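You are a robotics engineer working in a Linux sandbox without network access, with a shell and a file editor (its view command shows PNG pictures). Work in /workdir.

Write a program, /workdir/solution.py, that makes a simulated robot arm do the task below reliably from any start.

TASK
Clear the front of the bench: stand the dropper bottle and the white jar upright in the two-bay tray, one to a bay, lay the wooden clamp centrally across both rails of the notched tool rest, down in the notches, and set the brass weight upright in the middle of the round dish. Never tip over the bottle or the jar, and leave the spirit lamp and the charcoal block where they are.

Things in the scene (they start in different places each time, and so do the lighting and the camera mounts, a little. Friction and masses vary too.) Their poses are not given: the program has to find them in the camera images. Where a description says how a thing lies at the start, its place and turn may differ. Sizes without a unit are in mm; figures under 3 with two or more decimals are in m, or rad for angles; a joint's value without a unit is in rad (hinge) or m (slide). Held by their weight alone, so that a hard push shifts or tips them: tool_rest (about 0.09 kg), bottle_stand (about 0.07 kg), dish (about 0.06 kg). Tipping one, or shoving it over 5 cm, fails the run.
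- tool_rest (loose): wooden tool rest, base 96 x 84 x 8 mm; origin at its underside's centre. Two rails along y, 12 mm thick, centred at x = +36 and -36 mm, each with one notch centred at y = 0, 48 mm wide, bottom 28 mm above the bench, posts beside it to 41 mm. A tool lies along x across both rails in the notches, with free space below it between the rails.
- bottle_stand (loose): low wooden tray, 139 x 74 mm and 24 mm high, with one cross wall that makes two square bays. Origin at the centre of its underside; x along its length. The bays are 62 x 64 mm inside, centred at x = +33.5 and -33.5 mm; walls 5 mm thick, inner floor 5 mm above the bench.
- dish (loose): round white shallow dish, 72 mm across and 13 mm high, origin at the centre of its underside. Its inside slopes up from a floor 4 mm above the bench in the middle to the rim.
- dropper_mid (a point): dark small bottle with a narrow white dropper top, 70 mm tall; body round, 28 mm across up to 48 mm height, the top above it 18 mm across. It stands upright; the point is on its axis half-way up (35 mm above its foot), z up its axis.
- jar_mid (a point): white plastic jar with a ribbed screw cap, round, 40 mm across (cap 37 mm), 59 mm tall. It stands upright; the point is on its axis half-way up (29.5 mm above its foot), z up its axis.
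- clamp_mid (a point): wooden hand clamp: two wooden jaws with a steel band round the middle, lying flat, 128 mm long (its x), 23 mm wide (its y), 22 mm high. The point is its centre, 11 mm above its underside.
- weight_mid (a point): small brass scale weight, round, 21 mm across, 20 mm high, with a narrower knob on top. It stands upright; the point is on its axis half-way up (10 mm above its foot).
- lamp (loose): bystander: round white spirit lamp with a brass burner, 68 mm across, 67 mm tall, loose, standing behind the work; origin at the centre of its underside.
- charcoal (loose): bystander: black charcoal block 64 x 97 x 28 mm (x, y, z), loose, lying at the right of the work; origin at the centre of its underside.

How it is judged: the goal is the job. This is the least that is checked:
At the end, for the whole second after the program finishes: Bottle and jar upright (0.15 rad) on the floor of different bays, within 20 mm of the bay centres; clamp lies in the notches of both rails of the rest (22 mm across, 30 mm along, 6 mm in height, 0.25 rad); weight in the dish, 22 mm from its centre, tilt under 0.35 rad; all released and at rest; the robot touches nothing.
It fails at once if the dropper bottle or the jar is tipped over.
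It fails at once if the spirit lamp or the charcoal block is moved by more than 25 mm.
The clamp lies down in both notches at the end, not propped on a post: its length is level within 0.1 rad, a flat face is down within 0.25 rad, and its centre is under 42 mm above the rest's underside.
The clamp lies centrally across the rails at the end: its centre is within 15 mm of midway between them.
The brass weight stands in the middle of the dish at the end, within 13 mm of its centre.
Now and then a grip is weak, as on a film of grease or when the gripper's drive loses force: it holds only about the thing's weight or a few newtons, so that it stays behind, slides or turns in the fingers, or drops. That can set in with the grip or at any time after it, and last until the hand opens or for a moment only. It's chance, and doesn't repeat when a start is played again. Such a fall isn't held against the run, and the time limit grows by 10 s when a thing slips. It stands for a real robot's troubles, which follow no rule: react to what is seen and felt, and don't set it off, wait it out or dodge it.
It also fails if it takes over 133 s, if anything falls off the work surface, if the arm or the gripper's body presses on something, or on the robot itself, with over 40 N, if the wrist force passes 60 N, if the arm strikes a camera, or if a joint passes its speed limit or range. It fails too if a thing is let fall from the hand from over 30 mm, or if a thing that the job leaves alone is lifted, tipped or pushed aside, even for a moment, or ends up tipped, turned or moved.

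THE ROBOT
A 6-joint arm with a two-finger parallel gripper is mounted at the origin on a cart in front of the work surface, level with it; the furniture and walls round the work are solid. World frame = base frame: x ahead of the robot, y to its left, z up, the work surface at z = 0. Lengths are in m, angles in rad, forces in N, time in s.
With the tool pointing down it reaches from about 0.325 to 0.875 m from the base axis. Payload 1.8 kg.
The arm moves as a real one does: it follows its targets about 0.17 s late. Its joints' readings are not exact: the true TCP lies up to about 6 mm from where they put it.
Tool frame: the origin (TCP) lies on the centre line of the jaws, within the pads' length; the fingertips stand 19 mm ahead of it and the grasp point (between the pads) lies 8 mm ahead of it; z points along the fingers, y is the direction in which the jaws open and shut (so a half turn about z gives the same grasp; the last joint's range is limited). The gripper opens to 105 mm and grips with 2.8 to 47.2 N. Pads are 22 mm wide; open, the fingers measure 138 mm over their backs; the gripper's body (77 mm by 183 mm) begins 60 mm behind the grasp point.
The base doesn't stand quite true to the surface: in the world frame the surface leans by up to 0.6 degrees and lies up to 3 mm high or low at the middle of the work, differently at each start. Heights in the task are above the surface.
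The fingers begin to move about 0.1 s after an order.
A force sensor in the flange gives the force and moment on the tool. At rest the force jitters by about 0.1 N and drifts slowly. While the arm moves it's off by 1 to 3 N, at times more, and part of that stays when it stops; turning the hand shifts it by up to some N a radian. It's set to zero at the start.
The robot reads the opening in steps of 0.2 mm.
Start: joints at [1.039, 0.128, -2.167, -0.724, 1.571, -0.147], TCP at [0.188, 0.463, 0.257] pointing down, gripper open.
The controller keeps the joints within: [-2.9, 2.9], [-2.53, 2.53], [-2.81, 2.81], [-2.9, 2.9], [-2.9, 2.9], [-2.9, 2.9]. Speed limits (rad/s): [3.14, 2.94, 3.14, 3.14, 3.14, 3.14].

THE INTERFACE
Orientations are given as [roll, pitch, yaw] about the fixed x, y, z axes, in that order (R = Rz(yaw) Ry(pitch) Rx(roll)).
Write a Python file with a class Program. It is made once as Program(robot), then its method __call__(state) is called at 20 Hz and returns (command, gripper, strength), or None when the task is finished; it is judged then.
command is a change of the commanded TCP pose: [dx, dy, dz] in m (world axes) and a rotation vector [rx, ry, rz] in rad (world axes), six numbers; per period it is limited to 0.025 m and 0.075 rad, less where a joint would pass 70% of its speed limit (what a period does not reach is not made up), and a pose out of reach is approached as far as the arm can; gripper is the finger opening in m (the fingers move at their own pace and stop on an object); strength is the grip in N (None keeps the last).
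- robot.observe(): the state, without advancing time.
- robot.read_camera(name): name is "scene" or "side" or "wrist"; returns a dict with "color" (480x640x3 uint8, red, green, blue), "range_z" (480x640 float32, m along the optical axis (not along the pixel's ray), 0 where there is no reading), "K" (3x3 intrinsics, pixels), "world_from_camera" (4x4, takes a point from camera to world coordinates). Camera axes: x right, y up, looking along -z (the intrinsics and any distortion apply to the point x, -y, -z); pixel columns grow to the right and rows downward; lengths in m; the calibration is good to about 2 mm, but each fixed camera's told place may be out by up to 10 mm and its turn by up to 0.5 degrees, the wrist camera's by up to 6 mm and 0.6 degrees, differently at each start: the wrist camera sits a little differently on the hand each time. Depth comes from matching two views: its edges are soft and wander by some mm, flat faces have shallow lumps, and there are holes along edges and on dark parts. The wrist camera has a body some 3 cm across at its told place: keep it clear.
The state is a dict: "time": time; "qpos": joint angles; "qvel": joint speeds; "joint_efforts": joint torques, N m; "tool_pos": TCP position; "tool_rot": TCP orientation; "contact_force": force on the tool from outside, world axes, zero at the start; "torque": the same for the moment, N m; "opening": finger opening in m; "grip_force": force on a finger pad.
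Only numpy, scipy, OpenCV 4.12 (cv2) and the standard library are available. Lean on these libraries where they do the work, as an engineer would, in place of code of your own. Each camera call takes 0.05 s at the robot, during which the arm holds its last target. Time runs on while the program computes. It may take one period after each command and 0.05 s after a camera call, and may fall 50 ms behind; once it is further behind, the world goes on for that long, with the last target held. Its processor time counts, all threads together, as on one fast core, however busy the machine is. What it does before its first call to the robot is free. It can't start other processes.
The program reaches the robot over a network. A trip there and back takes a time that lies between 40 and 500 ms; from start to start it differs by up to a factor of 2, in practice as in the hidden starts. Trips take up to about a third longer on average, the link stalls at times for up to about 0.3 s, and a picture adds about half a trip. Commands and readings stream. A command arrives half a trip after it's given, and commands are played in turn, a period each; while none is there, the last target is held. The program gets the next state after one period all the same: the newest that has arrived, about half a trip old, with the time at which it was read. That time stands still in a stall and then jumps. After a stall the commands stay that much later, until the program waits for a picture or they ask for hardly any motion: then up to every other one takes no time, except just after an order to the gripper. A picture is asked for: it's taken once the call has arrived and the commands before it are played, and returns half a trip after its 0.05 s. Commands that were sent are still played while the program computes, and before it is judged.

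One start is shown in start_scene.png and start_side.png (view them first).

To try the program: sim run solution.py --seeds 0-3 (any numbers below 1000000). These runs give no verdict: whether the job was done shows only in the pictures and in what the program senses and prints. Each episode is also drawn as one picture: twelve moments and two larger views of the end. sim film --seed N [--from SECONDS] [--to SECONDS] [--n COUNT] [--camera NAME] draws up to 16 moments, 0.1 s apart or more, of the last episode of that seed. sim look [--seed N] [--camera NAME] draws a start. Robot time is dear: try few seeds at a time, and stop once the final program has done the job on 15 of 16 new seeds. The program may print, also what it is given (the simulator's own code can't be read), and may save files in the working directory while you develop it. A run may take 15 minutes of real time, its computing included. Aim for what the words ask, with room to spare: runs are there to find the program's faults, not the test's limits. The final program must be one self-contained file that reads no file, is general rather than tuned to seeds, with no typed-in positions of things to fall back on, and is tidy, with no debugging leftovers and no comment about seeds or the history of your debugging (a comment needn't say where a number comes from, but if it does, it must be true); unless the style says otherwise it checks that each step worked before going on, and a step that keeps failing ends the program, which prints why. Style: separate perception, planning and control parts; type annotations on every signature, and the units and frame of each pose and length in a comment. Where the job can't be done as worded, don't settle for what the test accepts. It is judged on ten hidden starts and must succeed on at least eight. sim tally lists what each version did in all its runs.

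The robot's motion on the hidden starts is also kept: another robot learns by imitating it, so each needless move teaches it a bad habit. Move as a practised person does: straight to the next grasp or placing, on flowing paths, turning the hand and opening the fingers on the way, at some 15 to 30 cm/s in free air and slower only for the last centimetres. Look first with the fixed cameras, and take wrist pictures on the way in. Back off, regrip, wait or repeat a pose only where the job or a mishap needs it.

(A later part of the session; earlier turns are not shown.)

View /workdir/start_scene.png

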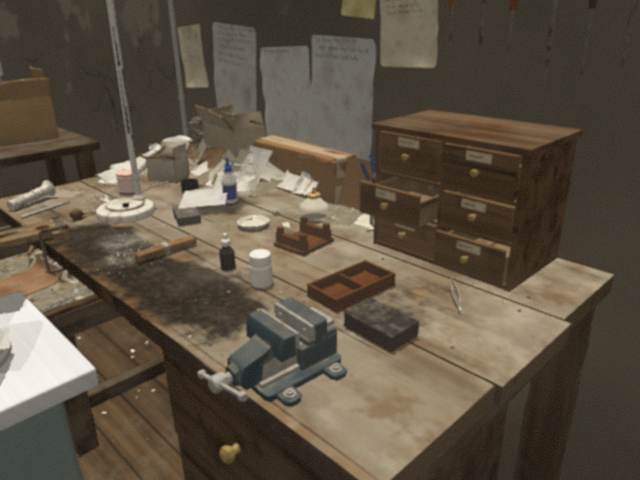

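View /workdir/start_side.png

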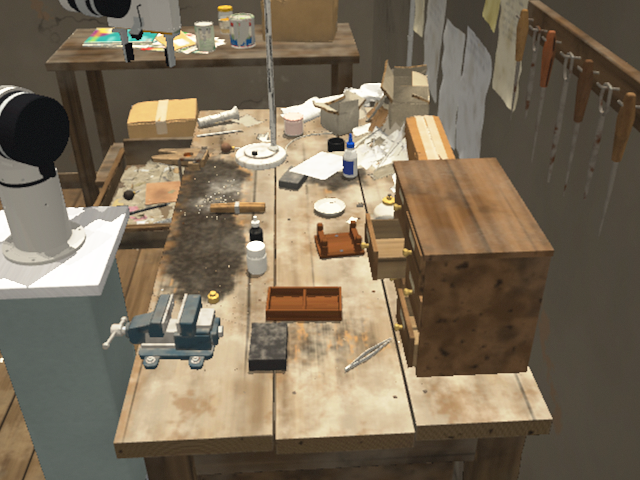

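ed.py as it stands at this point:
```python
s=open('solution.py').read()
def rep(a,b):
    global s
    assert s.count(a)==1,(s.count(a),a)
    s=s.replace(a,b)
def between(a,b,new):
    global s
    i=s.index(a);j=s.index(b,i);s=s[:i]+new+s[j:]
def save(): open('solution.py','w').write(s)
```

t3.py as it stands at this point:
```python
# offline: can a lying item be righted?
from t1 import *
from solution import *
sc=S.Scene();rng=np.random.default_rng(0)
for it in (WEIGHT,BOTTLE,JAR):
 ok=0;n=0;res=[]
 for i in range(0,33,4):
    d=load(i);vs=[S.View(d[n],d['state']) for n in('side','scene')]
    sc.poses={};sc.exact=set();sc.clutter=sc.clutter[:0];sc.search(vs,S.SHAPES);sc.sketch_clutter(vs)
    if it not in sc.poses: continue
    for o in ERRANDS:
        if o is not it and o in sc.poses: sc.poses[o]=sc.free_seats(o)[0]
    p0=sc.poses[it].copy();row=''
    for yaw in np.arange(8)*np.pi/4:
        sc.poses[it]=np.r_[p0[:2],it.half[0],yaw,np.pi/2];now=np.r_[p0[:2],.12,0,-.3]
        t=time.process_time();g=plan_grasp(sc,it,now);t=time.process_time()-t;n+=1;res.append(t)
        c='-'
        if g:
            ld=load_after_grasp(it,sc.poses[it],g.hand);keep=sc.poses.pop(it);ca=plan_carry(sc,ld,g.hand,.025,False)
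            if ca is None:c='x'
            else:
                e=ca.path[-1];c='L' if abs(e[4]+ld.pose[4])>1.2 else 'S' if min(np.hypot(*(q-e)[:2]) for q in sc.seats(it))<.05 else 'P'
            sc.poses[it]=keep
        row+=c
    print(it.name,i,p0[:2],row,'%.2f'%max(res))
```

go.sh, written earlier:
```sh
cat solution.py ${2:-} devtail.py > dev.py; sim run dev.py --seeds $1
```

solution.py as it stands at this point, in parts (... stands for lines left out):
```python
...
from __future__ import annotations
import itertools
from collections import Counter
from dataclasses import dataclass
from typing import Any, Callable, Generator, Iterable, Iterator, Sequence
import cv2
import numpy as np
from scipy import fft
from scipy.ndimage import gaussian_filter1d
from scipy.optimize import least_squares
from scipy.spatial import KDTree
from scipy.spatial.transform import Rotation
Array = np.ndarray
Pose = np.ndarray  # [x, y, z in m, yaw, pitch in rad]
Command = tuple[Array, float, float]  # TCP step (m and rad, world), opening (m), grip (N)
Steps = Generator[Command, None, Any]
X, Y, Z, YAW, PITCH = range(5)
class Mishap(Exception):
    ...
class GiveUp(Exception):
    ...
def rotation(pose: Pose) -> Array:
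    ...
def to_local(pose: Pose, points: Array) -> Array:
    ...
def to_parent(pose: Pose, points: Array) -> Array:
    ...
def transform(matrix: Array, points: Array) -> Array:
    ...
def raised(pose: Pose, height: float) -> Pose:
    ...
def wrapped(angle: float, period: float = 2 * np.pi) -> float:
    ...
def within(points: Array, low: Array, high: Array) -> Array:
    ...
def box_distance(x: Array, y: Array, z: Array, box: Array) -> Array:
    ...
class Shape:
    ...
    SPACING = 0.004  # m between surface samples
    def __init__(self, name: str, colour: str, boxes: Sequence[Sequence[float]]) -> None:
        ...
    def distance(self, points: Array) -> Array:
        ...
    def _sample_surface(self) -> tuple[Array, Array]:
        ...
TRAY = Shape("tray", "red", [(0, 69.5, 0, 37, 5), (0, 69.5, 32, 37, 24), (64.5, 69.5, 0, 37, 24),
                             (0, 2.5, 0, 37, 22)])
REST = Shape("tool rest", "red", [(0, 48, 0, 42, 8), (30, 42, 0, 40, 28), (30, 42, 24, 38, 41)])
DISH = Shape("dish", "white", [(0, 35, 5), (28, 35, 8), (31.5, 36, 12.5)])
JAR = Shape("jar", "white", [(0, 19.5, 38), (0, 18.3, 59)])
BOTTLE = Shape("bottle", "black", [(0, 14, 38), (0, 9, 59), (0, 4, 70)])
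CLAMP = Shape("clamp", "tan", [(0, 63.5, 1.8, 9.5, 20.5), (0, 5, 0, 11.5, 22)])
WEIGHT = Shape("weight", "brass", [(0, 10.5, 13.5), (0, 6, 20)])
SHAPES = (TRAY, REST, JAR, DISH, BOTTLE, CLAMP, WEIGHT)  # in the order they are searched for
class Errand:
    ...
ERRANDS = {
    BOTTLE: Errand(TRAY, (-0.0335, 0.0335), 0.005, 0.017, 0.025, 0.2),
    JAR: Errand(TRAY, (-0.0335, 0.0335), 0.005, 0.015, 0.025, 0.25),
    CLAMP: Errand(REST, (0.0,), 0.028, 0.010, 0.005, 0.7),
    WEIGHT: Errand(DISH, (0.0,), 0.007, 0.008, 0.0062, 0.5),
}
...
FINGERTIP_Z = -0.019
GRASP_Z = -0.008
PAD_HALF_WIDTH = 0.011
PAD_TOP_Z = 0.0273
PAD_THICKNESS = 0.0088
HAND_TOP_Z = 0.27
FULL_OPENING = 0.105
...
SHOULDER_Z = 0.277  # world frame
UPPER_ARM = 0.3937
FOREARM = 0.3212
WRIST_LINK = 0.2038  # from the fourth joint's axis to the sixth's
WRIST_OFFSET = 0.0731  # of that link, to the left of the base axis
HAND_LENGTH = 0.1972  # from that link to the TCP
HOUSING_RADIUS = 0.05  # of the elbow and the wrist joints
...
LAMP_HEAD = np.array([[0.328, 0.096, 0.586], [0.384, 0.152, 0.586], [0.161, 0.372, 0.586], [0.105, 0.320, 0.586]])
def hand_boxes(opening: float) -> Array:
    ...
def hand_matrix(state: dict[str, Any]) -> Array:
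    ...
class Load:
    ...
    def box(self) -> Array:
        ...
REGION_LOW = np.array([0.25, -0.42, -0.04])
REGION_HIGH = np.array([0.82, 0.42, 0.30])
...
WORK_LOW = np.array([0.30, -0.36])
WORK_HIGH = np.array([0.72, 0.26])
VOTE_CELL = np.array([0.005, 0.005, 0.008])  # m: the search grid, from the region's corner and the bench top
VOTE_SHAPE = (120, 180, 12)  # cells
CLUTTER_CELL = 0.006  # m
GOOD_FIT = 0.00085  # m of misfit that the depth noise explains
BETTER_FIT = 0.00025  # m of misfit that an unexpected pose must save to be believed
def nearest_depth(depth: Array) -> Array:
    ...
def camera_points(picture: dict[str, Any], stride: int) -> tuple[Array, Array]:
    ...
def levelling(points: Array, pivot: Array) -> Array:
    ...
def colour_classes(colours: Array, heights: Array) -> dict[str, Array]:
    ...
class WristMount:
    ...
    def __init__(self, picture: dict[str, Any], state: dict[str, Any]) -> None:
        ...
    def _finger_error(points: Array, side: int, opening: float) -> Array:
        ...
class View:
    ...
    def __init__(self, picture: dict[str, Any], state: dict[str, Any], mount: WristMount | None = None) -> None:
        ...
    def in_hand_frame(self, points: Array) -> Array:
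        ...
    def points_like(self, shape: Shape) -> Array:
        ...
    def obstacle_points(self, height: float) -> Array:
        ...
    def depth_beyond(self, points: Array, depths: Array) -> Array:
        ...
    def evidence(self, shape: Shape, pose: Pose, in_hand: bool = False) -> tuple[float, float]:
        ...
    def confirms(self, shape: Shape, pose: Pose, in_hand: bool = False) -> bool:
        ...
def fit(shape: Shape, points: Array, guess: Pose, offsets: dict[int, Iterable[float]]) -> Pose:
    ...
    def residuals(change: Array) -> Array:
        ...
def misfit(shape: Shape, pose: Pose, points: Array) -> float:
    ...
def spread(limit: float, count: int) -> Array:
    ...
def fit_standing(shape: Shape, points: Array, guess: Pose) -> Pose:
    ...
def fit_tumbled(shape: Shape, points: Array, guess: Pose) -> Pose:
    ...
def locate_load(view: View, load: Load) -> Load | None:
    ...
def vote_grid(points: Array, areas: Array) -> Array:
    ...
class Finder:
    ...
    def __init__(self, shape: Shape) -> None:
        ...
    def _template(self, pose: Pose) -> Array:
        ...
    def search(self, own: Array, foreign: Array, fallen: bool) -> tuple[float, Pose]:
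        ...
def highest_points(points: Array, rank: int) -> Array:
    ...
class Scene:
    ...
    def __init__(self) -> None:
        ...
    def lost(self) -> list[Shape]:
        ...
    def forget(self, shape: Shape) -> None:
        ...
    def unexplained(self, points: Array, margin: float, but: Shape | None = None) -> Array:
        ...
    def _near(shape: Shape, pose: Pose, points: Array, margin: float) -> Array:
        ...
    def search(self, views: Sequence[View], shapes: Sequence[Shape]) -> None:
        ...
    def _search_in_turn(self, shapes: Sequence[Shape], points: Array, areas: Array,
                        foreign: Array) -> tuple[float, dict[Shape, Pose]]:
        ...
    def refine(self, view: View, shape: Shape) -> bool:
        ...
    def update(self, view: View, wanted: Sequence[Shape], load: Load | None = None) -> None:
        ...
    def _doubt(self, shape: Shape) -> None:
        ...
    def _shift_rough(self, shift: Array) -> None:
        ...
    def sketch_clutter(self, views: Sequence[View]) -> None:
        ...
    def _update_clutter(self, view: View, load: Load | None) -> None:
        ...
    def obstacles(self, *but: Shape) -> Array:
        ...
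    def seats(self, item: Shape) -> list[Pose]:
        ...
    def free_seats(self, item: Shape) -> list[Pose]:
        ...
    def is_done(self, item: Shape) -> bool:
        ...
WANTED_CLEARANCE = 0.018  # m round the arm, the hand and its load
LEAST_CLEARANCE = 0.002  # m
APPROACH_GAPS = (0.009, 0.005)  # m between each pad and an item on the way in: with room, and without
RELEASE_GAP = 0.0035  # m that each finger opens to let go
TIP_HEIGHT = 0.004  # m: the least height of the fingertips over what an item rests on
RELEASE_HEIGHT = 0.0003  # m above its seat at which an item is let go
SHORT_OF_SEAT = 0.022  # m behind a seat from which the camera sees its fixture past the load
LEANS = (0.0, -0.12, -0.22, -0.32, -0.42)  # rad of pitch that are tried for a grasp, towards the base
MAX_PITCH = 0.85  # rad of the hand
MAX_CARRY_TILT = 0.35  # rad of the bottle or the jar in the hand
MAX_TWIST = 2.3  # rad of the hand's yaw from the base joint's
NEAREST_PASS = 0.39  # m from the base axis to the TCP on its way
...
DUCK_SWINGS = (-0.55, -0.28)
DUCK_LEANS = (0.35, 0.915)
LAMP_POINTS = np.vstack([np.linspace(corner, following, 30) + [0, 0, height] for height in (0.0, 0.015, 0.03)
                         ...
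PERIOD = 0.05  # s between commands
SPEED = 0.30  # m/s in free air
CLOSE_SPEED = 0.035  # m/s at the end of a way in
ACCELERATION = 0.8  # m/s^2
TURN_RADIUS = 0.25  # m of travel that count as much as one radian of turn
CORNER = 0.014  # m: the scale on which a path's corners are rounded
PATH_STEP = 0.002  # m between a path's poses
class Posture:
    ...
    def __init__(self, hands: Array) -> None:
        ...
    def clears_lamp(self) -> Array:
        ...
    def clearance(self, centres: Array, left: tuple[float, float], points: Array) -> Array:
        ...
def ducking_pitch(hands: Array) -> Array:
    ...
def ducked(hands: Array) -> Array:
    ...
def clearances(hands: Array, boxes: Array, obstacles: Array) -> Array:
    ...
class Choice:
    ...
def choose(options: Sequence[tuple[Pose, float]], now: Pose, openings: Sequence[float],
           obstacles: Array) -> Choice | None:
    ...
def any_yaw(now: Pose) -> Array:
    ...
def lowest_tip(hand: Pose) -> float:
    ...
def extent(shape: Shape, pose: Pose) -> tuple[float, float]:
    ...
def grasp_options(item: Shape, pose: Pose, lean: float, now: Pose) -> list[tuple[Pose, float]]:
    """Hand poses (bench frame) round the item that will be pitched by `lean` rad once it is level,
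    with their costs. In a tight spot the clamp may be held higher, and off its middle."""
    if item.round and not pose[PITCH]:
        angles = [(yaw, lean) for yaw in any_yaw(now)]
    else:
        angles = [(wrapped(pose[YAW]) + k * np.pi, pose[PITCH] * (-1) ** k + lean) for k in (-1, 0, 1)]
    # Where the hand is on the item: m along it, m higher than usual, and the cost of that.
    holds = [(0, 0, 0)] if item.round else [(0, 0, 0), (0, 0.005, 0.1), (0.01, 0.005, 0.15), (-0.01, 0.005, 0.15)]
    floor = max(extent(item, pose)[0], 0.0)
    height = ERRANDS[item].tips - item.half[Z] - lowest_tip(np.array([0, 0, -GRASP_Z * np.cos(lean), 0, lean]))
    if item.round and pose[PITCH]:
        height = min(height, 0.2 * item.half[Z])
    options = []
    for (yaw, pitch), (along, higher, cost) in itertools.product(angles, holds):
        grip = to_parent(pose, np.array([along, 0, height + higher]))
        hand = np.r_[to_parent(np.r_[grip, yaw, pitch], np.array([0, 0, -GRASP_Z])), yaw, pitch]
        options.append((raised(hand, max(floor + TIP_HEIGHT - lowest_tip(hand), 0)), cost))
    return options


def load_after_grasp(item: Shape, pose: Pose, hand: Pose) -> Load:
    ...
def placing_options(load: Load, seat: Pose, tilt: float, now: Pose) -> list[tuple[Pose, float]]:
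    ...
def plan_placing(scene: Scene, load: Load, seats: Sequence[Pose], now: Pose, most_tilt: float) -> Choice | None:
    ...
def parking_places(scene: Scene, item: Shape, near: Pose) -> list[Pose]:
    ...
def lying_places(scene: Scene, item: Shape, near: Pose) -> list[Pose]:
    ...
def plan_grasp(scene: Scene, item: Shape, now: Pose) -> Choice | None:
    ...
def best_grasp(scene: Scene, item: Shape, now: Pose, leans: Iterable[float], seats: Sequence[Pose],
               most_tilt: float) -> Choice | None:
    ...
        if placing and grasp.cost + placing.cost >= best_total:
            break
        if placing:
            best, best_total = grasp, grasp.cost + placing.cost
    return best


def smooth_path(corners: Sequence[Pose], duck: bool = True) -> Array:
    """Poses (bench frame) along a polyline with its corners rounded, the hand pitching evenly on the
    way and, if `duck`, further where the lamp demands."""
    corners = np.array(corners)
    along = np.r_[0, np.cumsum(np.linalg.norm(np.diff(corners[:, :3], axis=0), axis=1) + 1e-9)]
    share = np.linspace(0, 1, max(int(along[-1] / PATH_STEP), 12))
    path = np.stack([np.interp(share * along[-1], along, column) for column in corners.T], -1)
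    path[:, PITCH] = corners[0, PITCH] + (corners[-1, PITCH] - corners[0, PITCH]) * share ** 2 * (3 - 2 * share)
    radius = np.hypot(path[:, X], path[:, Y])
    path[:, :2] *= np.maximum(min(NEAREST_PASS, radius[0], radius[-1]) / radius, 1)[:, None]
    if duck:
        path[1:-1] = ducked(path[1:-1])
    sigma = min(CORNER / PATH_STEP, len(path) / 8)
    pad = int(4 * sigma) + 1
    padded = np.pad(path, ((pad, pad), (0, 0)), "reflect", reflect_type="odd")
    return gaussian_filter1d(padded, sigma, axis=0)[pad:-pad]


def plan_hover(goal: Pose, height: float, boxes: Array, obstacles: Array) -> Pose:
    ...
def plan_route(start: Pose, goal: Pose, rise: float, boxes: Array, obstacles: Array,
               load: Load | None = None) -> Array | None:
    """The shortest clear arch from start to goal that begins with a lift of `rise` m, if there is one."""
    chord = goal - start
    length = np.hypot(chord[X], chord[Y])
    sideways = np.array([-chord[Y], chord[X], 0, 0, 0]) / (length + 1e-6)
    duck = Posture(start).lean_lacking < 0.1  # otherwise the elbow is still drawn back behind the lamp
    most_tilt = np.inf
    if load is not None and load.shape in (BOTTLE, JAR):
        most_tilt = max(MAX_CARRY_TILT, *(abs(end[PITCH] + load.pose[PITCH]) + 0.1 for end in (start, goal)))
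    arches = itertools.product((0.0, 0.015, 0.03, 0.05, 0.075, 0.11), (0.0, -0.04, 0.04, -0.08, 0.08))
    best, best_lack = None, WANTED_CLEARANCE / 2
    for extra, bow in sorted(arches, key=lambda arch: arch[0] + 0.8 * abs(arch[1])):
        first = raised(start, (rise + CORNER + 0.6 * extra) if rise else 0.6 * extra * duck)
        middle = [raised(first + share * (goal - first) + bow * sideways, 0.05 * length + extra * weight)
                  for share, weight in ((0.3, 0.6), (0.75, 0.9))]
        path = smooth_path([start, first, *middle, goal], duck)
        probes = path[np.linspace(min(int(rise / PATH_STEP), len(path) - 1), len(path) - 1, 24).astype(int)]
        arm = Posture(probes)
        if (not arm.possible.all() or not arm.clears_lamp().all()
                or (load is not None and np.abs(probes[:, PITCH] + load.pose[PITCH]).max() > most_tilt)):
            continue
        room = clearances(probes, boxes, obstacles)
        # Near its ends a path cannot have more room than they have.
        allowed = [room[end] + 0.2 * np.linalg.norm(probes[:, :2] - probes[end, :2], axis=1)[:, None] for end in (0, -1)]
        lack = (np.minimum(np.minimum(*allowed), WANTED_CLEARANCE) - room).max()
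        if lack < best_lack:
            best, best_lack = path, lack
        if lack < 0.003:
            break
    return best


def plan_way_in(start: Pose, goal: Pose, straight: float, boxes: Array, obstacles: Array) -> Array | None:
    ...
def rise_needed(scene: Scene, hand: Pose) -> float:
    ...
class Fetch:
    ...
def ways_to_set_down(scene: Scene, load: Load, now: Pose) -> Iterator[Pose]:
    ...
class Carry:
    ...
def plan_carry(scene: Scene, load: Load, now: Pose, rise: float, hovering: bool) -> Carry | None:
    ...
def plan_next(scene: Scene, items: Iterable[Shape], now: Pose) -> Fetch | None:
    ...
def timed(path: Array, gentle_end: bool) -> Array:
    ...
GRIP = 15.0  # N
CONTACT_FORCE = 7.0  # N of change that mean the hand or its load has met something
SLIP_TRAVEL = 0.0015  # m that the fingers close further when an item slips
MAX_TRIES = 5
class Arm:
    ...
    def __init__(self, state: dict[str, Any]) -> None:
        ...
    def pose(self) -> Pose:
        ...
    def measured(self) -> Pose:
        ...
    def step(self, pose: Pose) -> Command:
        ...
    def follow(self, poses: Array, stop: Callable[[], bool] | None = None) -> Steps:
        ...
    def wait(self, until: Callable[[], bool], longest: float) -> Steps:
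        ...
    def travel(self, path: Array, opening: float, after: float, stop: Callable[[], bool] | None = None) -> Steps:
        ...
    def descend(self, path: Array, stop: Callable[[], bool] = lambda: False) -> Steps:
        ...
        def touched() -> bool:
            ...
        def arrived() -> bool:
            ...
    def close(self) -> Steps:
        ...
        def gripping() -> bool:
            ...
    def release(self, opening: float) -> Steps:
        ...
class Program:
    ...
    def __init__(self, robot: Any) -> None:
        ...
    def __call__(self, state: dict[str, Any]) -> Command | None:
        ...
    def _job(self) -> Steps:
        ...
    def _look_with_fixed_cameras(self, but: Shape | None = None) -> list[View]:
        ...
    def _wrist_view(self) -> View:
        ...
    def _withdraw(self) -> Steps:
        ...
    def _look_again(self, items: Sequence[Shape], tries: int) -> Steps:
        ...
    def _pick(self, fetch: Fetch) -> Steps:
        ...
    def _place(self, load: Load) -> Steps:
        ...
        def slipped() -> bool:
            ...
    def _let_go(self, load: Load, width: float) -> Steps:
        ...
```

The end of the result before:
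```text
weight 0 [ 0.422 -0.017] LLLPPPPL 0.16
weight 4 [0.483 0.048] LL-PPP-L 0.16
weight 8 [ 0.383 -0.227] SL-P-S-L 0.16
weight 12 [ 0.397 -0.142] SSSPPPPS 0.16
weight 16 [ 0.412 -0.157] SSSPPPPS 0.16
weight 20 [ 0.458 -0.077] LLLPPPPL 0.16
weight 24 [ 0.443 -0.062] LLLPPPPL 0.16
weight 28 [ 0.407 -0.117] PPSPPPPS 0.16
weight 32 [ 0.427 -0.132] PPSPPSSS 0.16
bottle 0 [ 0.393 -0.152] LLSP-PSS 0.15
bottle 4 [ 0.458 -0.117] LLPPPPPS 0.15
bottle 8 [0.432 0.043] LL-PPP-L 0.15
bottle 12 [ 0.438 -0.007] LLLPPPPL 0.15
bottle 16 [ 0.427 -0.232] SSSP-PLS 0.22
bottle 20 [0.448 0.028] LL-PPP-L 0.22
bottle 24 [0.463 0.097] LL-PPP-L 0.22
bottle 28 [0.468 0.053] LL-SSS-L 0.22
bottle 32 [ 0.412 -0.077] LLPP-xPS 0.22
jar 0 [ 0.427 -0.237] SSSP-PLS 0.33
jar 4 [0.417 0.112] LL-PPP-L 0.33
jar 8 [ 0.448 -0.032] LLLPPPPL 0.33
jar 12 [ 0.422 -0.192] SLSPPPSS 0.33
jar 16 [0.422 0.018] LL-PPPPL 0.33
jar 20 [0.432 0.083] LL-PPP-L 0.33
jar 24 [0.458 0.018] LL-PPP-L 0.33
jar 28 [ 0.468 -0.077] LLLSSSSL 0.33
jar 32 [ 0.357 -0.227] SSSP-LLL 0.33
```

```bash
cd /workdir; export OMP_NUM_THREADS=1 OPENBLAS_NUM_THREADS=1; bash go.sh 14 sd.py; f=$(ls -t runs/*.txt | head -1); grep -B2 -E "(refine|load) weight" $f | cut -c1-170 | tail -50
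```

```text
seed 14: ran (35.25 s, 1.43 s of it while the program computed)
  peaks (forces smoothed over 0.04 s; joint_speed as a share of its limit): {'wrist_N': 5.08, 'joint_speed': 0.6}
  printed:
    14.4 s, moving the weight: it is not yet properly in the dish.
    28.4 s, finding what to do with 1 left: there is no room for the hand.
    30.5 s, finding what to do with 1 left: there is no room for the hand.
    31.9 s, finding what to do with 1 left: there is no room for the hand.
    33.2 s, finding what to do with 1 left: there is no room for the hand.
    33.8 s, finding what to do with 1 left: there is no room for the hand.
    Stopping, the job is not done: finding what to do with 1 left failed 5 times, last because there is no room for the hand.
    /workdir/runs/r16838941.pkl
    bottle [ 1.2  0.8 -0.2]; jar [1.  0.7 1.3]; clamp [-0.4  0.5 -1.4]; weight [ 5.7  4.1 -0.5]; 
seed 14 drawn, picture: /workdir/pics/film_86_14.png
1 run
   refine jar True [ 0.4353 -0.1475  0.0299  0.      0.    ] d= [2.8 0.  0.4] ev 0.81 0.01
   refine clamp True [ 0.4751 -0.0285  0.0106  2.9113  0.    ] d= [-7.4 -1.  -0.4] ev 0.80 0.04
   refine weight True [ 0.3896 -0.1855  0.0098  0.      0.    ] d= [ 2.1 -3.  -0.2] ev 0.76 0.00
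--
   cpu 0.074
9.95 pic 6 [ 0.3879 -0.1857  0.0753  0.1388 -0.22  ] bench -0.0022 open 0.0390 grip 0.0 [-0.3  0.5 -0.8]
   refine weight True [ 0.3898 -0.1854  0.0099  0.      0.    ] d= [0.1 0.1 0.1] ev 0.81 0.00
13.01 pic 7 [ 0.6238 -0.0564  0.0777 -0.123  -0.3143] bench -0.0040 open 0.0181 grip 12.4 [ 0.1  1.4 -1.2]
   load weight [-0.0027  0.     -0.0184  0.      0.2227] (array([-0.0029,  0.    , -0.0181,  0.    ,  0.2227]), '0.75 0.00')
--
14.42 pic 8 [ 0.65   -0.065   0.0357 -0.123  -0.2227] bench -0.0041 open 0.0263 grip 0.0 [ 0.2  0.9 -0.2]
   refine dish True [ 0.6635 -0.0685  0.0063  0.      0.    ] d= [12.4 -3.4  0. ] ev 0.59 0.00
   refine weight True [ 0.6718 -0.0668  0.0175  0.7101  1.5436] d= [20.6 -1.7  0.2] ev 0.88 0.00
--
   cpu 0.089
28.38 pic 15 [ 0.5965  0.0839  0.1599  0.     -0.642 ] bench -0.0045 open 0.1049 grip 0.0 [0.3 1.5 0.3]
   refine weight True [ 0.6674 -0.0651  0.0164  0.8523  1.5659] d= [-4.4  1.7 -1.1] ev 0.88 0.00
   cpu 0.178
30.46 pic 16 [ 0.51   -0.19    0.1588  0.     -0.047 ] bench -0.0033 open 0.1049 grip 0.0 [-0.1  0.6  0.1]
   refine weight True [ 0.6689 -0.0648  0.0171  0.6843  1.5001] d= [1.5 0.3 0.7] ev 0.58 0.00
   cpu 0.159
31.92 pic 17 [ 0.51   -0.05    0.1599  0.     -0.5699] bench -0.0032 open 0.1049 grip 0.0 [-0.   1.2 -0.6]
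   refine weight True [ 0.6685 -0.0645  0.0164  0.5886  1.5231] d= [-0.4  0.2 -0.7] ev 0.77 0.00
   cpu 0.157
33.23 pic 18 [ 0.51    0.09    0.1607  0.     -0.6077] bench -0.0039 open 0.1049 grip 0.0 [ 0.3  1.2 -0.3]
   refine weight True [ 0.6679 -0.0654  0.0168  0.5745  1.4342] d= [-0.7 -0.8  0.4] ev 0.87 0.00
   cpu 0.155
33.75 pic 19 [ 0.51    0.09    0.1601  0.     -0.6077] bench -0.0040 open 0.1049 grip 0.0 [ 0.   0.6 -0.7]
   refine weight True [ 0.6692 -0.0644  0.0165  0.7287  1.5266] d= [ 1.4  0.9 -0.3] ev 0.70 0.00
```

```bash
cd /workdir; export OMP_NUM_THREADS=1 OPENBLAS_NUM_THREADS=1; cat > b6.py <<'E'
import pickle,numpy as np,sys
from solution import *
np.set_printoptions(precision=3,suppress=True,linewidth=200)
N={s.name:s for s in SHAPES}
L=pickle.load(open('runs/r16838941.pkl','rb'));m=WristMount(L['pics'][0][1],L['pics'][0][2]);sc=Scene()
vs=[View(L['pics'][k][1],L['pics'][k][2]) for k in (1,2)];sc.search(vs,SHAPES);sc.sketch_clutter(vs)
for (k,_),(_,p) in zip(L['scenes'],L['scenes'][1:]):
    sc.poses={N[a]:b for a,b in p.items()};sc.exact=set(sc.poses);sc._update_clutter(View(L['pics'][k][1],L['pics'][k][2],m),None)
now=np.array([.6,.08,.16,0,-.6]);it=WEIGHT;po=sc.poses[it];print(po,sc.poses[DISH])
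print(parking_places(sc,it,po),lying_places(sc,it,po))
for l in np.arange(8)*-.11-np.pi/2:
    for h,c in grasp_options(it,po,l,now):
        if abs(h[4])<1: print(h,Posture(h).possible,'%.2f'%Posture(raised(h,.015)).lean_lacking,Posture(ducked(raised(h,.06)[None])).possible,clearances(h[None],hand_boxes(.031),sc.obstacles(it)),clearances(h[None],hand_boxes(.031),sc.obstacles(it,DISH))[0,:2])
E
python3 b6.py
```

```text
[ 0.668 -0.065  0.017  0.574  1.434] [ 0.664 -0.069  0.006  0.     0.   ]
[array([0.465, 0.15 , 0.01 , 0.   , 0.   ]), array([ 0.54 , -0.045,  0.01 ,  0.   ,  0.   ]), array([ 0.555, -0.12 ,  0.01 ,  0.   ,  0.   ]), array([ 0.42, -0.15,  0.01,  0.  ,  0.  ])] [array([ 0.555, -0.12 ,  0.011,  0.   ,  1.571]), array([ 0.42 , -0.15 ,  0.011,  0.   ,  1.571])]
[ 0.669 -0.065  0.03   0.574 -0.137] True -0.01 [ True] [[-0.001 -0.001  0.036 -0.002  0.036  0.036  0.036  0.036]] [0.036 0.036]
[ 0.668 -0.065  0.031  0.574 -0.247] True -0.04 [ True] [[-0.    -0.001  0.036 -0.002  0.036  0.036  0.036  0.036]] [0.036 0.036]
[ 0.667 -0.066  0.031  0.574 -0.357] True -0.09 [ True] [[ 0.    -0.     0.036 -0.002  0.036  0.036  0.036  0.036]] [0.036 0.036]
[ 0.667 -0.066  0.032  0.574 -0.467] True -0.19 [ True] [[ 0.    -0.     0.036 -0.002  0.036  0.036  0.036  0.036]] [0.036 0.036]
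[ 0.665 -0.067  0.032  0.574 -0.577] True -0.31 [ True] [[ 0.    -0.     0.036 -0.002  0.036  0.036  0.036  0.036]] [0.036 0.036]
[ 0.663 -0.068  0.031  0.574 -0.687] True -0.44 [ True] [[ 0.    -0.     0.036 -0.002  0.036  0.036  0.028  0.036]] [0.036 0.036]
[ 0.662 -0.069  0.031  0.574 -0.797] False -0.57 [ True] [[ 0.     0.     0.036 -0.001  0.036  0.036  0.014  0.036]] [0.036 0.036]
[ 0.66  -0.071  0.03   0.574 -0.907] False -0.70 [False] [[ 0.     0.     0.036 -0.001  0.036  0.025  0.024  0.036]] [0.036 0.036]
```

```bash
cd /workdir; export OMP_NUM_THREADS=1 OPENBLAS_NUM_THREADS=1; cat > p22.py <<'E'
from ed import *
rep('''with their costs. In a tight spot the clamp may be held higher, and off its middle."""''','''with their costs. In a tight spot an item may be held higher, and the clamp off its middle."""''')
rep('''    holds = [(0, 0, 0)] if item.round else [(0, 0, 0), (0, 0.005, 0.1), (0.01, 0.005, 0.15), (-0.01, 0.005, 0.15)]
''','''    if item.round:
        holds = [(0, 0, 0)] + [(0, 0.004, 3.0)] * bool(floor > 0.003)  # over the rim of a fixture
    else:
        holds = [(0, 0, 0), (0, 0.005, 0.1), (0.01, 0.005, 0.15), (-0.01, 0.005, 0.15)]
''')
rep('''    floor = max(extent(item, pose)[0], 0.0)
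    height''','''    height''')
rep('''    # Where the hand is on the item''','''    floor = max(extent(item, pose)[0], 0.0)
    # Where the hand is on the item''')
rep("np.array([along, 0, height + higher])","np.array([along, 0, height])")
rep("max(floor + TIP_HEIGHT - lowest_tip(hand), 0)), cost","max(floor + TIP_HEIGHT - lowest_tip(hand), 0) + higher), cost")
save()
E
python3 p22.py; bash go.sh 13 sd.py; f=$(ls -t runs/*.txt | head -1); grep -B2 -E "(refine|load) weight" $f | cut -c1-170 | tail -50
```

```text
seed 13: ran (34.74 s, 1.39 s of it while the program computed)
  peaks (forces smoothed over 0.04 s; joint_speed as a share of its limit): {'wrist_N': 17.21, 'joint_speed': 0.55}
  printed:
    15.5 s, moving the weight: it is not yet properly in the dish.
    Stopping, the job is not done: there is no clear way to set the weight down as it is held.
    /workdir/runs/r16937706.pkl
    bottle [ 0.5 -0.1  0.2]; jar [0.8 0.6 1.4]; clamp [ 0.   0.4 -1.5]; 
seed 13 drawn, picture: /workdir/pics/film_87_13.png
1 run
   refine jar True [ 0.4593 -0.0499  0.0302  0.      0.    ] d= [ 6.8 -2.4  0.7] ev 0.73 0.00
   refine dish True [ 0.6387 -0.0502  0.0063  0.      0.    ] d= [ 1.2 -2.7  0. ] ev 0.66 0.00
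   refine weight True [0.4282 0.0293 0.0102 0.     0.    ] d= [ 0.7 -3.2  0.2] ev 0.75 0.00
--
   cpu 0.077
9.78 pic 6 [ 0.4265  0.029   0.0747  0.1388 -0.2259] bench -0.0003 open 0.0390 grip 0.0 [1.4 2.4 0.1]
   refine weight True [0.4278 0.0286 0.0101 0.     0.    ] d= [-0.4 -0.6 -0.1] ev 0.88 0.00
12.67 pic 7 [ 0.6156 -0.0535  0.0791  0.1388 -0.337 ] bench -0.0036 open 0.0183 grip 13.8 [ 1.2  2.  -0.9]
   load weight [-0.0028  0.     -0.0184  0.      0.2226] (array([-0.0038,  0.    , -0.0178,  0.    ,  0.2226]), '0.88 0.00')
--
FAKE SLIP 13.02
14.28 pic 8 [ 0.6357 -0.0504  0.0409  0.1388 -0.2226] bench -0.0040 open 0.0143 grip 14.2 [-0.8  1.6 18. ]
   load weight [-0.0038  0.     -0.0178  0.      0.2226] (array([-0.0076,  0.    , -0.0233,  0.    ,  0.2226]), '0.56 0.00')
--
15.47 pic 9 [ 0.638  -0.0524  0.0415 -0.1117 -0.2226] bench -0.0041 open 0.0275 grip 0.0 [2.4 2.8 0.1]
   refine dish True [ 0.6359 -0.0519  0.0063  0.      0.    ] d= [0.1 0.4 0. ] ev 0.47 0.00
   refine weight True [ 0.6352 -0.0499  0.0158  1.7158  1.8748] d= [-0.6  2.2 -1.2] ev 0.81 0.00
--
   cpu 0.193
31.62 pic 16 [ 0.6341 -0.0425  0.0844 -1.4258 -0.7748] bench -0.0042 open 0.0310 grip 0.0 [ 5.8  3.3 -2. ]
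   refine weight True [ 0.6351 -0.0519  0.0159  1.7856  1.8017] d= [-0.  -2.   0.1] ev 0.82 0.00
```

```bash
cd /workdir; export OMP_NUM_THREADS=1 OPENBLAS_NUM_THREADS=1; cat > b7.py <<'E'
import pickle,numpy as np,sys,solution as S
from solution import *
np.set_printoptions(precision=3,suppress=True,linewidth=200)
N={s.name:s for s in SHAPES}
L=pickle.load(open('runs/r16937706.pkl','rb'));m=WristMount(L['pics'][0][1],L['pics'][0][2]);sc=Scene()
vs=[View(L['pics'][k][1],L['pics'][k][2]) for k in (1,2)];sc.search(vs,SHAPES);sc.sketch_clutter(vs)
for (k,_),(_,p) in zip(L['scenes'],L['scenes'][1:]+L['scenes'][-1:]):
    sc.poses={N[a]:b for a,b in p.items()};sc.exact=set(sc.poses);sc._update_clutter(View(L['pics'][k][1],L['pics'][k][2],m),None)
s,p,o,b=L['ticks'][-1];now=raised(p,-b);print(now,s['opening'],s['contact_force'])
ld=load_after_grasp(WEIGHT,np.array([0.6351,-0.0519,0.0159,1.7856,1.8017]),now);sc.forget(WEIGHT);print(ld.pose,Posture(now).lean_lacking,Posture(now).swing)
ob=sc.obstacles();bx=np.vstack([hand_boxes(.021),ld.box()])
for g in ways_to_set_down(sc,ld,now):
    hv=plan_hover(g-.022*np.array([np.cos(g[3]),np.sin(g[3]),0,0,0]),.04,bx,ob);pa=smooth_path([now,raised(now,.034),raised(hv,.01),hv]);a=Posture(pa)
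    print(g,hv,"poss %.2f lamp %.2f clr %.3f maxp %.2f wz %.3f out %.3f"%(a.possible.mean(),a.clears_lamp().mean(),clearances(pa[15::5],bx,ob).min(),abs(pa[:,4]).max(),a.wrist[:,1].min(),a.wrist[:,0].min()),a.clearance(a.elbow,(-.09,.165),LAMP_POINTS).min())
print(pa[::4],a.lean_lacking[::4])
E
python3 b7.py
```

```text
[ 0.634 -0.044  0.031 -1.356 -0.802] 0.019296 [ 5.711  4.183 -1.687]
[-0.005  0.    -0.016  0.    -1.   ] -0.2073357003560199 0.034589796597472244
[ 0.502 -0.253  0.025 -1.094  0.786] [ 0.492 -0.234  0.065 -1.094  0.786] poss 1.00 lamp 0.95 clr 0.003 maxp 0.80 wz 0.131 out 0.350 0.0071868653749481036
[ 0.502 -0.253  0.025 -1.094  0.84 ] [ 0.492 -0.234  0.065 -1.094  0.84 ] poss 1.00 lamp 0.95 clr 0.004 maxp 0.84 wz 0.131 out 0.352 0.00640936445454443
[[ 0.634 -0.044  0.031 -1.356 -0.802]
 [ 0.633 -0.045  0.038 -1.356 -0.79 ]
 [ 0.633 -0.045  0.046 -1.355 -0.776]
 [ 0.632 -0.046  0.053 -1.354 -0.757]
 [ 0.631 -0.048  0.058 -1.351 -0.732]
 [ 0.628 -0.052  0.062 -1.346 -0.701]
 [ 0.624 -0.057  0.064 -1.339 -0.664]
 [ 0.62  -0.063  0.065 -1.331 -0.623]
 [ 0.615 -0.069  0.066 -1.322 -0.581]
 [ 0.61  -0.075  0.066 -1.313 -0.543]
 [ 0.606 -0.082  0.067 -1.304 -0.511]
 [ 0.601 -0.088  0.067 -1.295 -0.49 ]
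 [ 0.596 -0.095  0.067 -1.286 -0.477]
 [ 0.591 -0.101  0.068 -1.277 -0.468]
 [ 0.586 -0.108  0.068 -1.268 -0.456]
 [ 0.581 -0.114  0.068 -1.26  -0.43 ]
 [ 0.577 -0.121  0.069 -1.251 -0.374]
 [ 0.572 -0.127  0.069 -1.242 -0.271]
 [ 0.567 -0.134  0.069 -1.233 -0.129]
 [ 0.562 -0.14   0.07  -1.224  0.022]
 [ 0.557 -0.147  0.07  -1.215  0.153]
 [ 0.552 -0.153  0.071 -1.206  0.253]
 [ 0.547 -0.159  0.071 -1.197  0.332]
 [ 0.543 -0.166  0.071 -1.188  0.399]
 [ 0.538 -0.172  0.072 -1.179  0.461]
 [ 0.533 -0.179  0.072 -1.17   0.519]
 [ 0.528 -0.185  0.072 -1.161  0.574]
 [ 0.523 -0.192  0.073 -1.152  0.625]
 [ 0.518 -0.198  0.073 -1.143  0.671]
 [ 0.514 -0.205  0.073 -1.134  0.712]
 [ 0.509 -0.211  0.074 -1.126  0.747]
 [ 0.504 -0.217  0.074 -1.117  0.777]
 [ 0.5   -0.223  0.073 -1.109  0.801]
 [ 0.496 -0.228  0.071 -1.103  0.819]
 [ 0.494 -0.232  0.068 -1.097  0.832]] [-0.207 -0.182 -0.156 -0.131 -0.108 -0.088 -0.07  -0.054 -0.038 -0.024 -0.013 -0.005 -0.002  0.     0.004  0.014  0.039  0.085  0.051 -0.014 -0.079 -0.138 -0.19  -0.241 -0.29  -0.327 -0.334 -0.345
 -0.357 -0.369 -0.382 -0.395 -0.407 -0.418 -0.43 ]
```

```bash
cd /workdir; export OMP_NUM_THREADS=1 OPENBLAS_NUM_THREADS=1; cat > p23.py <<'E'
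from ed import *
between('''def smooth_path(''','''    corners = np.array(corners)''','''def smooth_path(corners: Sequence[Pose], duck: bool = True, delay: float = 0.0) -> Array:
    """Poses (bench frame) along a polyline with its corners rounded. The hand pitches evenly once
    the share `delay` of the way is behind it and, if `duck`, further where the lamp demands."""
''')
rep('''    path[:, PITCH] = corners[0, PITCH] + (corners[-1, PITCH] - corners[0, PITCH]) * share ** 2 * (3 - 2 * share)
''','''    share = np.maximum(share - delay, 0) / (1 - delay)
    path[:, PITCH] = corners[0, PITCH] + (corners[-1, PITCH] - corners[0, PITCH]) * share ** 2 * (3 - 2 * share)
''')
rep('''    arches = itertools.product((0.0, 0.015, 0.03, 0.05, 0.075, 0.11), (0.0, -0.04, 0.04, -0.08, 0.08))
''','''    # The arches that are tried: m of extra height, m of sideways bow, and the delay of the pitching.
    arches = itertools.product((0.0, 0.015, 0.03, 0.05, 0.075, 0.11), (0.0, -0.04, 0.04, -0.08, 0.08),
                               (0.0, 0.6) if goal[PITCH] > 0.1 else (0.0,))
''')
rep("for extra, bow in sorted(arches, key=lambda arch: arch[0] + 0.8 * abs(arch[1])):","for extra, bow, delay in sorted(arches, key=lambda arch: arch[0] + 0.8 * abs(arch[1])):")
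rep("*middle, goal], duck)","*middle, goal], duck, delay)")
save()
E
python3 p23.py; sed -i '$d' b7.py; echo 'c=plan_carry(sc,ld,now,.02,False);print(c and c.path[::8])' >> b7.py; python3 b7.py; python3 t3.py | grep -c x
```

```text
[ 0.634 -0.044  0.031 -1.356 -0.802] 0.019296 [ 5.711  4.183 -1.687]
[-0.005  0.    -0.016  0.    -1.   ] -0.2073357003560199 0.034589796597472244
[ 0.502 -0.253  0.025 -1.094  0.786] [ 0.492 -0.234  0.065 -1.094  0.786] poss 1.00 lamp 0.95 clr 0.003 maxp 0.80 wz 0.131 out 0.350 0.0071868653749481036
[ 0.502 -0.253  0.025 -1.094  0.84 ] [ 0.492 -0.234  0.065 -1.094  0.84 ] poss 1.00 lamp 0.95 clr 0.004 maxp 0.84 wz 0.131 out 0.352 0.00640936445454443
[[ 0.634 -0.044  0.031 -1.356 -0.802]
 [ 0.633 -0.045  0.047 -1.356 -0.802]
 [ 0.632 -0.046  0.062 -1.354 -0.802]
 [ 0.628 -0.051  0.072 -1.346 -0.802]
 [ 0.621 -0.062  0.079 -1.332 -0.802]
 [ 0.611 -0.074  0.083 -1.315 -0.802]
 [ 0.602 -0.086  0.087 -1.298 -0.802]
 [ 0.592 -0.099  0.09  -1.28  -0.802]
 [ 0.583 -0.112  0.092 -1.262 -0.802]
 [ 0.573 -0.125  0.092 -1.245 -0.801]
 [ 0.563 -0.138  0.092 -1.227 -0.793]
 [ 0.554 -0.151  0.092 -1.209 -0.746]
 [ 0.544 -0.164  0.092 -1.191 -0.608]
 [ 0.534 -0.177  0.092 -1.173 -0.371]
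 [ 0.525 -0.189  0.089 -1.156 -0.071]
 [ 0.516 -0.201  0.084 -1.139  0.24 ]
 [ 0.507 -0.213  0.077 -1.123  0.508]
 [ 0.498 -0.225  0.071 -1.106  0.694]]
1
```

```bash
cd /workdir; export OMP_NUM_THREADS=1 OPENBLAS_NUM_THREADS=1; bash go.sh 13 sd.py; f=$(ls -t runs/*.txt | head -1); grep -B2 -E "(refine|load) weight" $f | cut -c1-170 | tail -40
```

```text
seed 13: stopped at 49.56 s: the program stopped with an error, or used up its computing time (49.56 s, 2.77 s of it while the program computed)
  peaks (forces smoothed over 0.04 s; joint_speed as a share of its limit): {'wrist_N': 3.8, 'joint_speed': 0.6}
  printed:
    Traceback (most recent call last):
      File "/workdir/dev.py", line 1418, in __call__
        _pk.dump(_LOG,open(n,'wb')); open(n[:-3]+'txt','w').write('\n'.join(_LOG['ev'])+'\n')
        ~~~~~~~~^^^^^^^^^^^^^^^^^^^
    OSError: [Errno 27] File too large
    6.0 s, moving the jar: it slipped out of the fingers.
    19.4 s, moving the weight: it slipped out of the fingers.
    36.6 s, finding what to do with 1 left: there is no room for the hand.
    40.6 s, moving the weight: there is no room for the fingers.
    42.5 s, finding what to do with 1 left: there is no room for the hand.
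    44.0 s, finding what to do with 1 left: there is no room for the hand.
    47.2 s, moving the weight: there is no room for the fingers.
    48.9 s, finding what to do with 1 left: there is no room for the hand.
    49.5 s, finding what to do with 1 left: there is no room for the hand.
    Stopping, the job is not done: finding what to do with 1 left failed 5 times, last because there is no room for the hand.
    /workdir/runs/r17113628.pkl
    bottle [1.1 0.2 0.4]; jar [1.7 0.7 1. ]; clamp [-3.2  0.3 -1.5]; weight [-8.2  2.9 -0.1]; 
seed 13 drawn, picture: /workdir/pics/film_88_13.png
1 run
   refine jar True [ 0.4593 -0.0499  0.0302  0.      0.    ] d= [ 6.8 -2.4  0.7] ev 0.73 0.00
   refine dish True [ 0.6387 -0.0502  0.0063  0.      0.    ] d= [ 1.2 -2.7  0. ] ev 0.66 0.00
   refine weight True [0.4282 0.0293 0.0102 0.     0.    ] d= [ 0.7 -3.2  0.2] ev 0.75 0.00
--
   cpu 0.077
9.78 pic 6 [ 0.4265  0.029   0.0747  0.1388 -0.2259] bench -0.0003 open 0.0390 grip 0.0 [1.4 2.4 0.1]
   refine weight True [0.4278 0.0286 0.0101 0.     0.    ] d= [-0.4 -0.6 -0.1] ev 0.88 0.00
12.67 pic 7 [ 0.6156 -0.0535  0.0791  0.1388 -0.337 ] bench -0.0036 open 0.0183 grip 13.8 [ 1.2  2.  -0.9]
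   load weight [-0.0028  0.     -0.0184  0.      0.2226] (array([-0.0038,  0.    , -0.0178,  0.    ,  0.2226]), '0.88 0.00')
--
FAKE SLIP 13.02
14.28 pic 8 [ 0.6357 -0.0504  0.0409  0.1388 -0.2226] bench -0.0040 open 0.0143 grip 14.2 [-0.8  1.6 18. ]
   load weight [-0.0038  0.     -0.0178  0.      0.2226] (array([-0.0076,  0.    , -0.0233,  0.    ,  0.2226]), '0.56 0.00')
--
15.47 pic 9 [ 0.638  -0.0524  0.0415 -0.1117 -0.2226] bench -0.0041 open 0.0275 grip 0.0 [2.4 2.8 0.1]
   refine dish True [ 0.6359 -0.0519  0.0063  0.      0.    ] d= [0.1 0.4 0. ] ev 0.47 0.00
   refine weight True [ 0.6352 -0.0499  0.0158  1.7158  1.8748] d= [-0.6  2.2 -1.2] ev 0.81 0.00
--
   cpu 0.193
31.62 pic 16 [ 0.6341 -0.0425  0.0844 -1.4258 -0.7748] bench -0.0042 open 0.0310 grip 0.0 [ 5.8  3.3 -2. ]
   refine weight True [ 0.6351 -0.0519  0.0159  1.7856  1.8017] d= [-0.  -2.   0.1] ev 0.82 0.00
```

View /workdir/pics/film_88_13.png

```bash
cd /workdir; ls -la runs/r17113628.pkl; rm runs/r17113628.pkl; python3 - <<'E'
s=open('devtail.py').read()
s=s.replace("_pk.dump(_LOG,open(n,'wb')); open(n[:-3]+'txt','w').write('\\n'.join(_LOG['ev'])+'\\n')","open(n[:-3]+'txt','w').write('\\n'.join(_LOG['ev'])+'\\n'); import gzip; _LOG['pics']=_LOG['pics'][:27]; _pk.dump(_LOG,open(n,'wb'))")
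open('devtail.py','w').write(s)
E
sim film --seed 13 --from 4.5 --to 11 --n 16 --camera side; sim tally | tail -4
```

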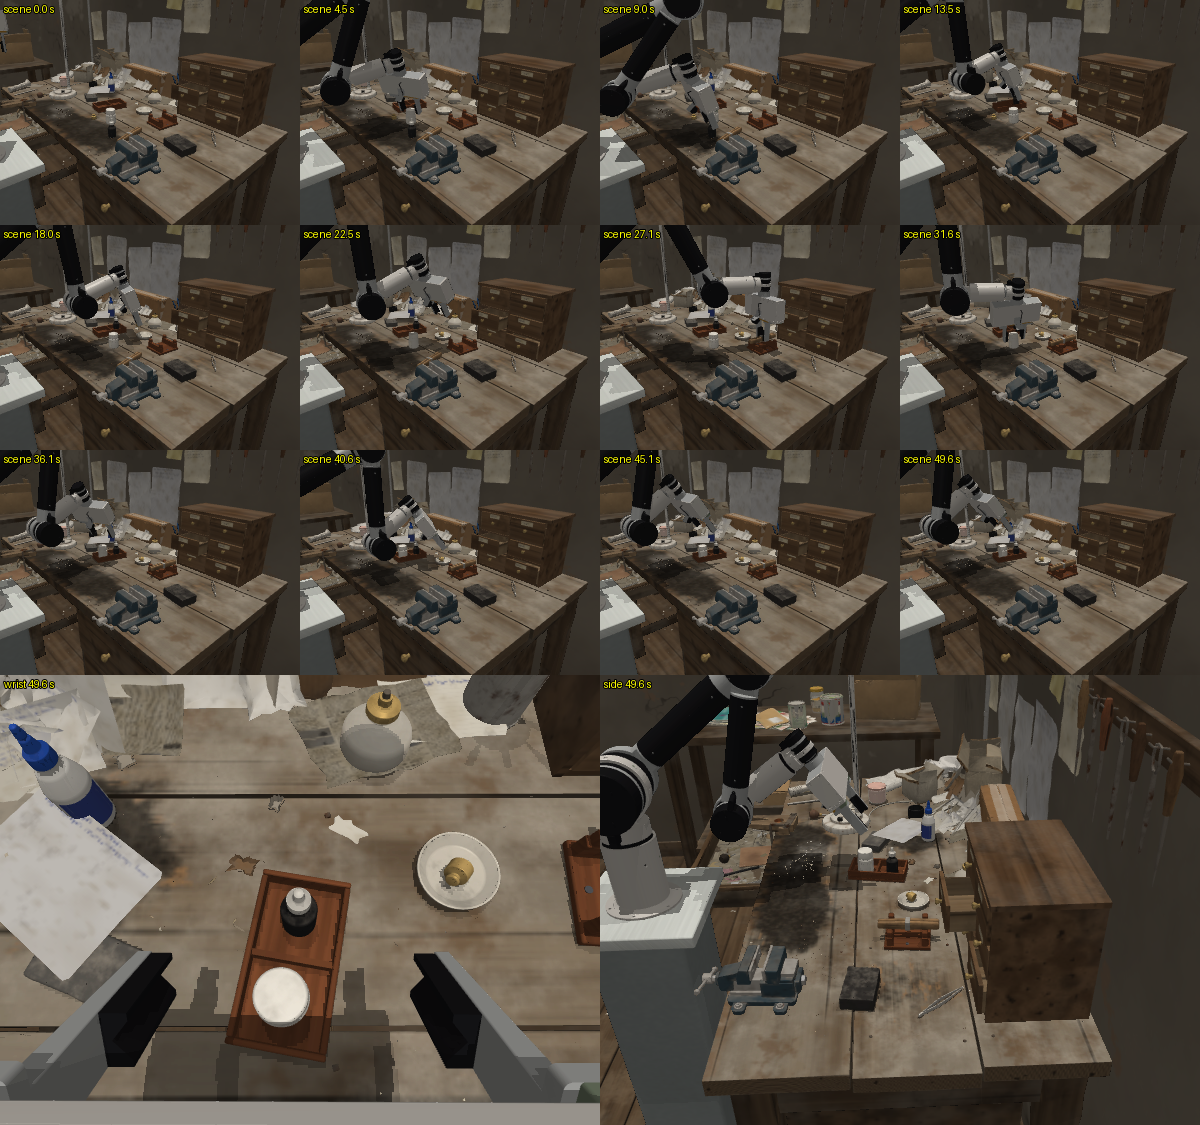

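```text
-rw-r--r-- 1 agent agent 67108864 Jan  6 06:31 runs/r17113628.pkl
picture: /workdir/pics/part_1_13.png
version 20, dev.py: 1 runs, on seeds 14; peak wrist force 5 N, highest fall 14 mm, largest shift of a thing to be left alone 0 mm
version 21, dev.py: 1 runs, on seeds 13; peak wrist force 17 N, highest fall 10 mm, largest shift of a thing to be left alone 0 mm
version 22, dev.py: 1 runs, on seeds 13; peak wrist force 4 N, highest fall 12 mm, largest shift of a thing to be left alone 0 mm
The program as it stands hasn't run.
```

View /workdir/pics/part_1_13.png

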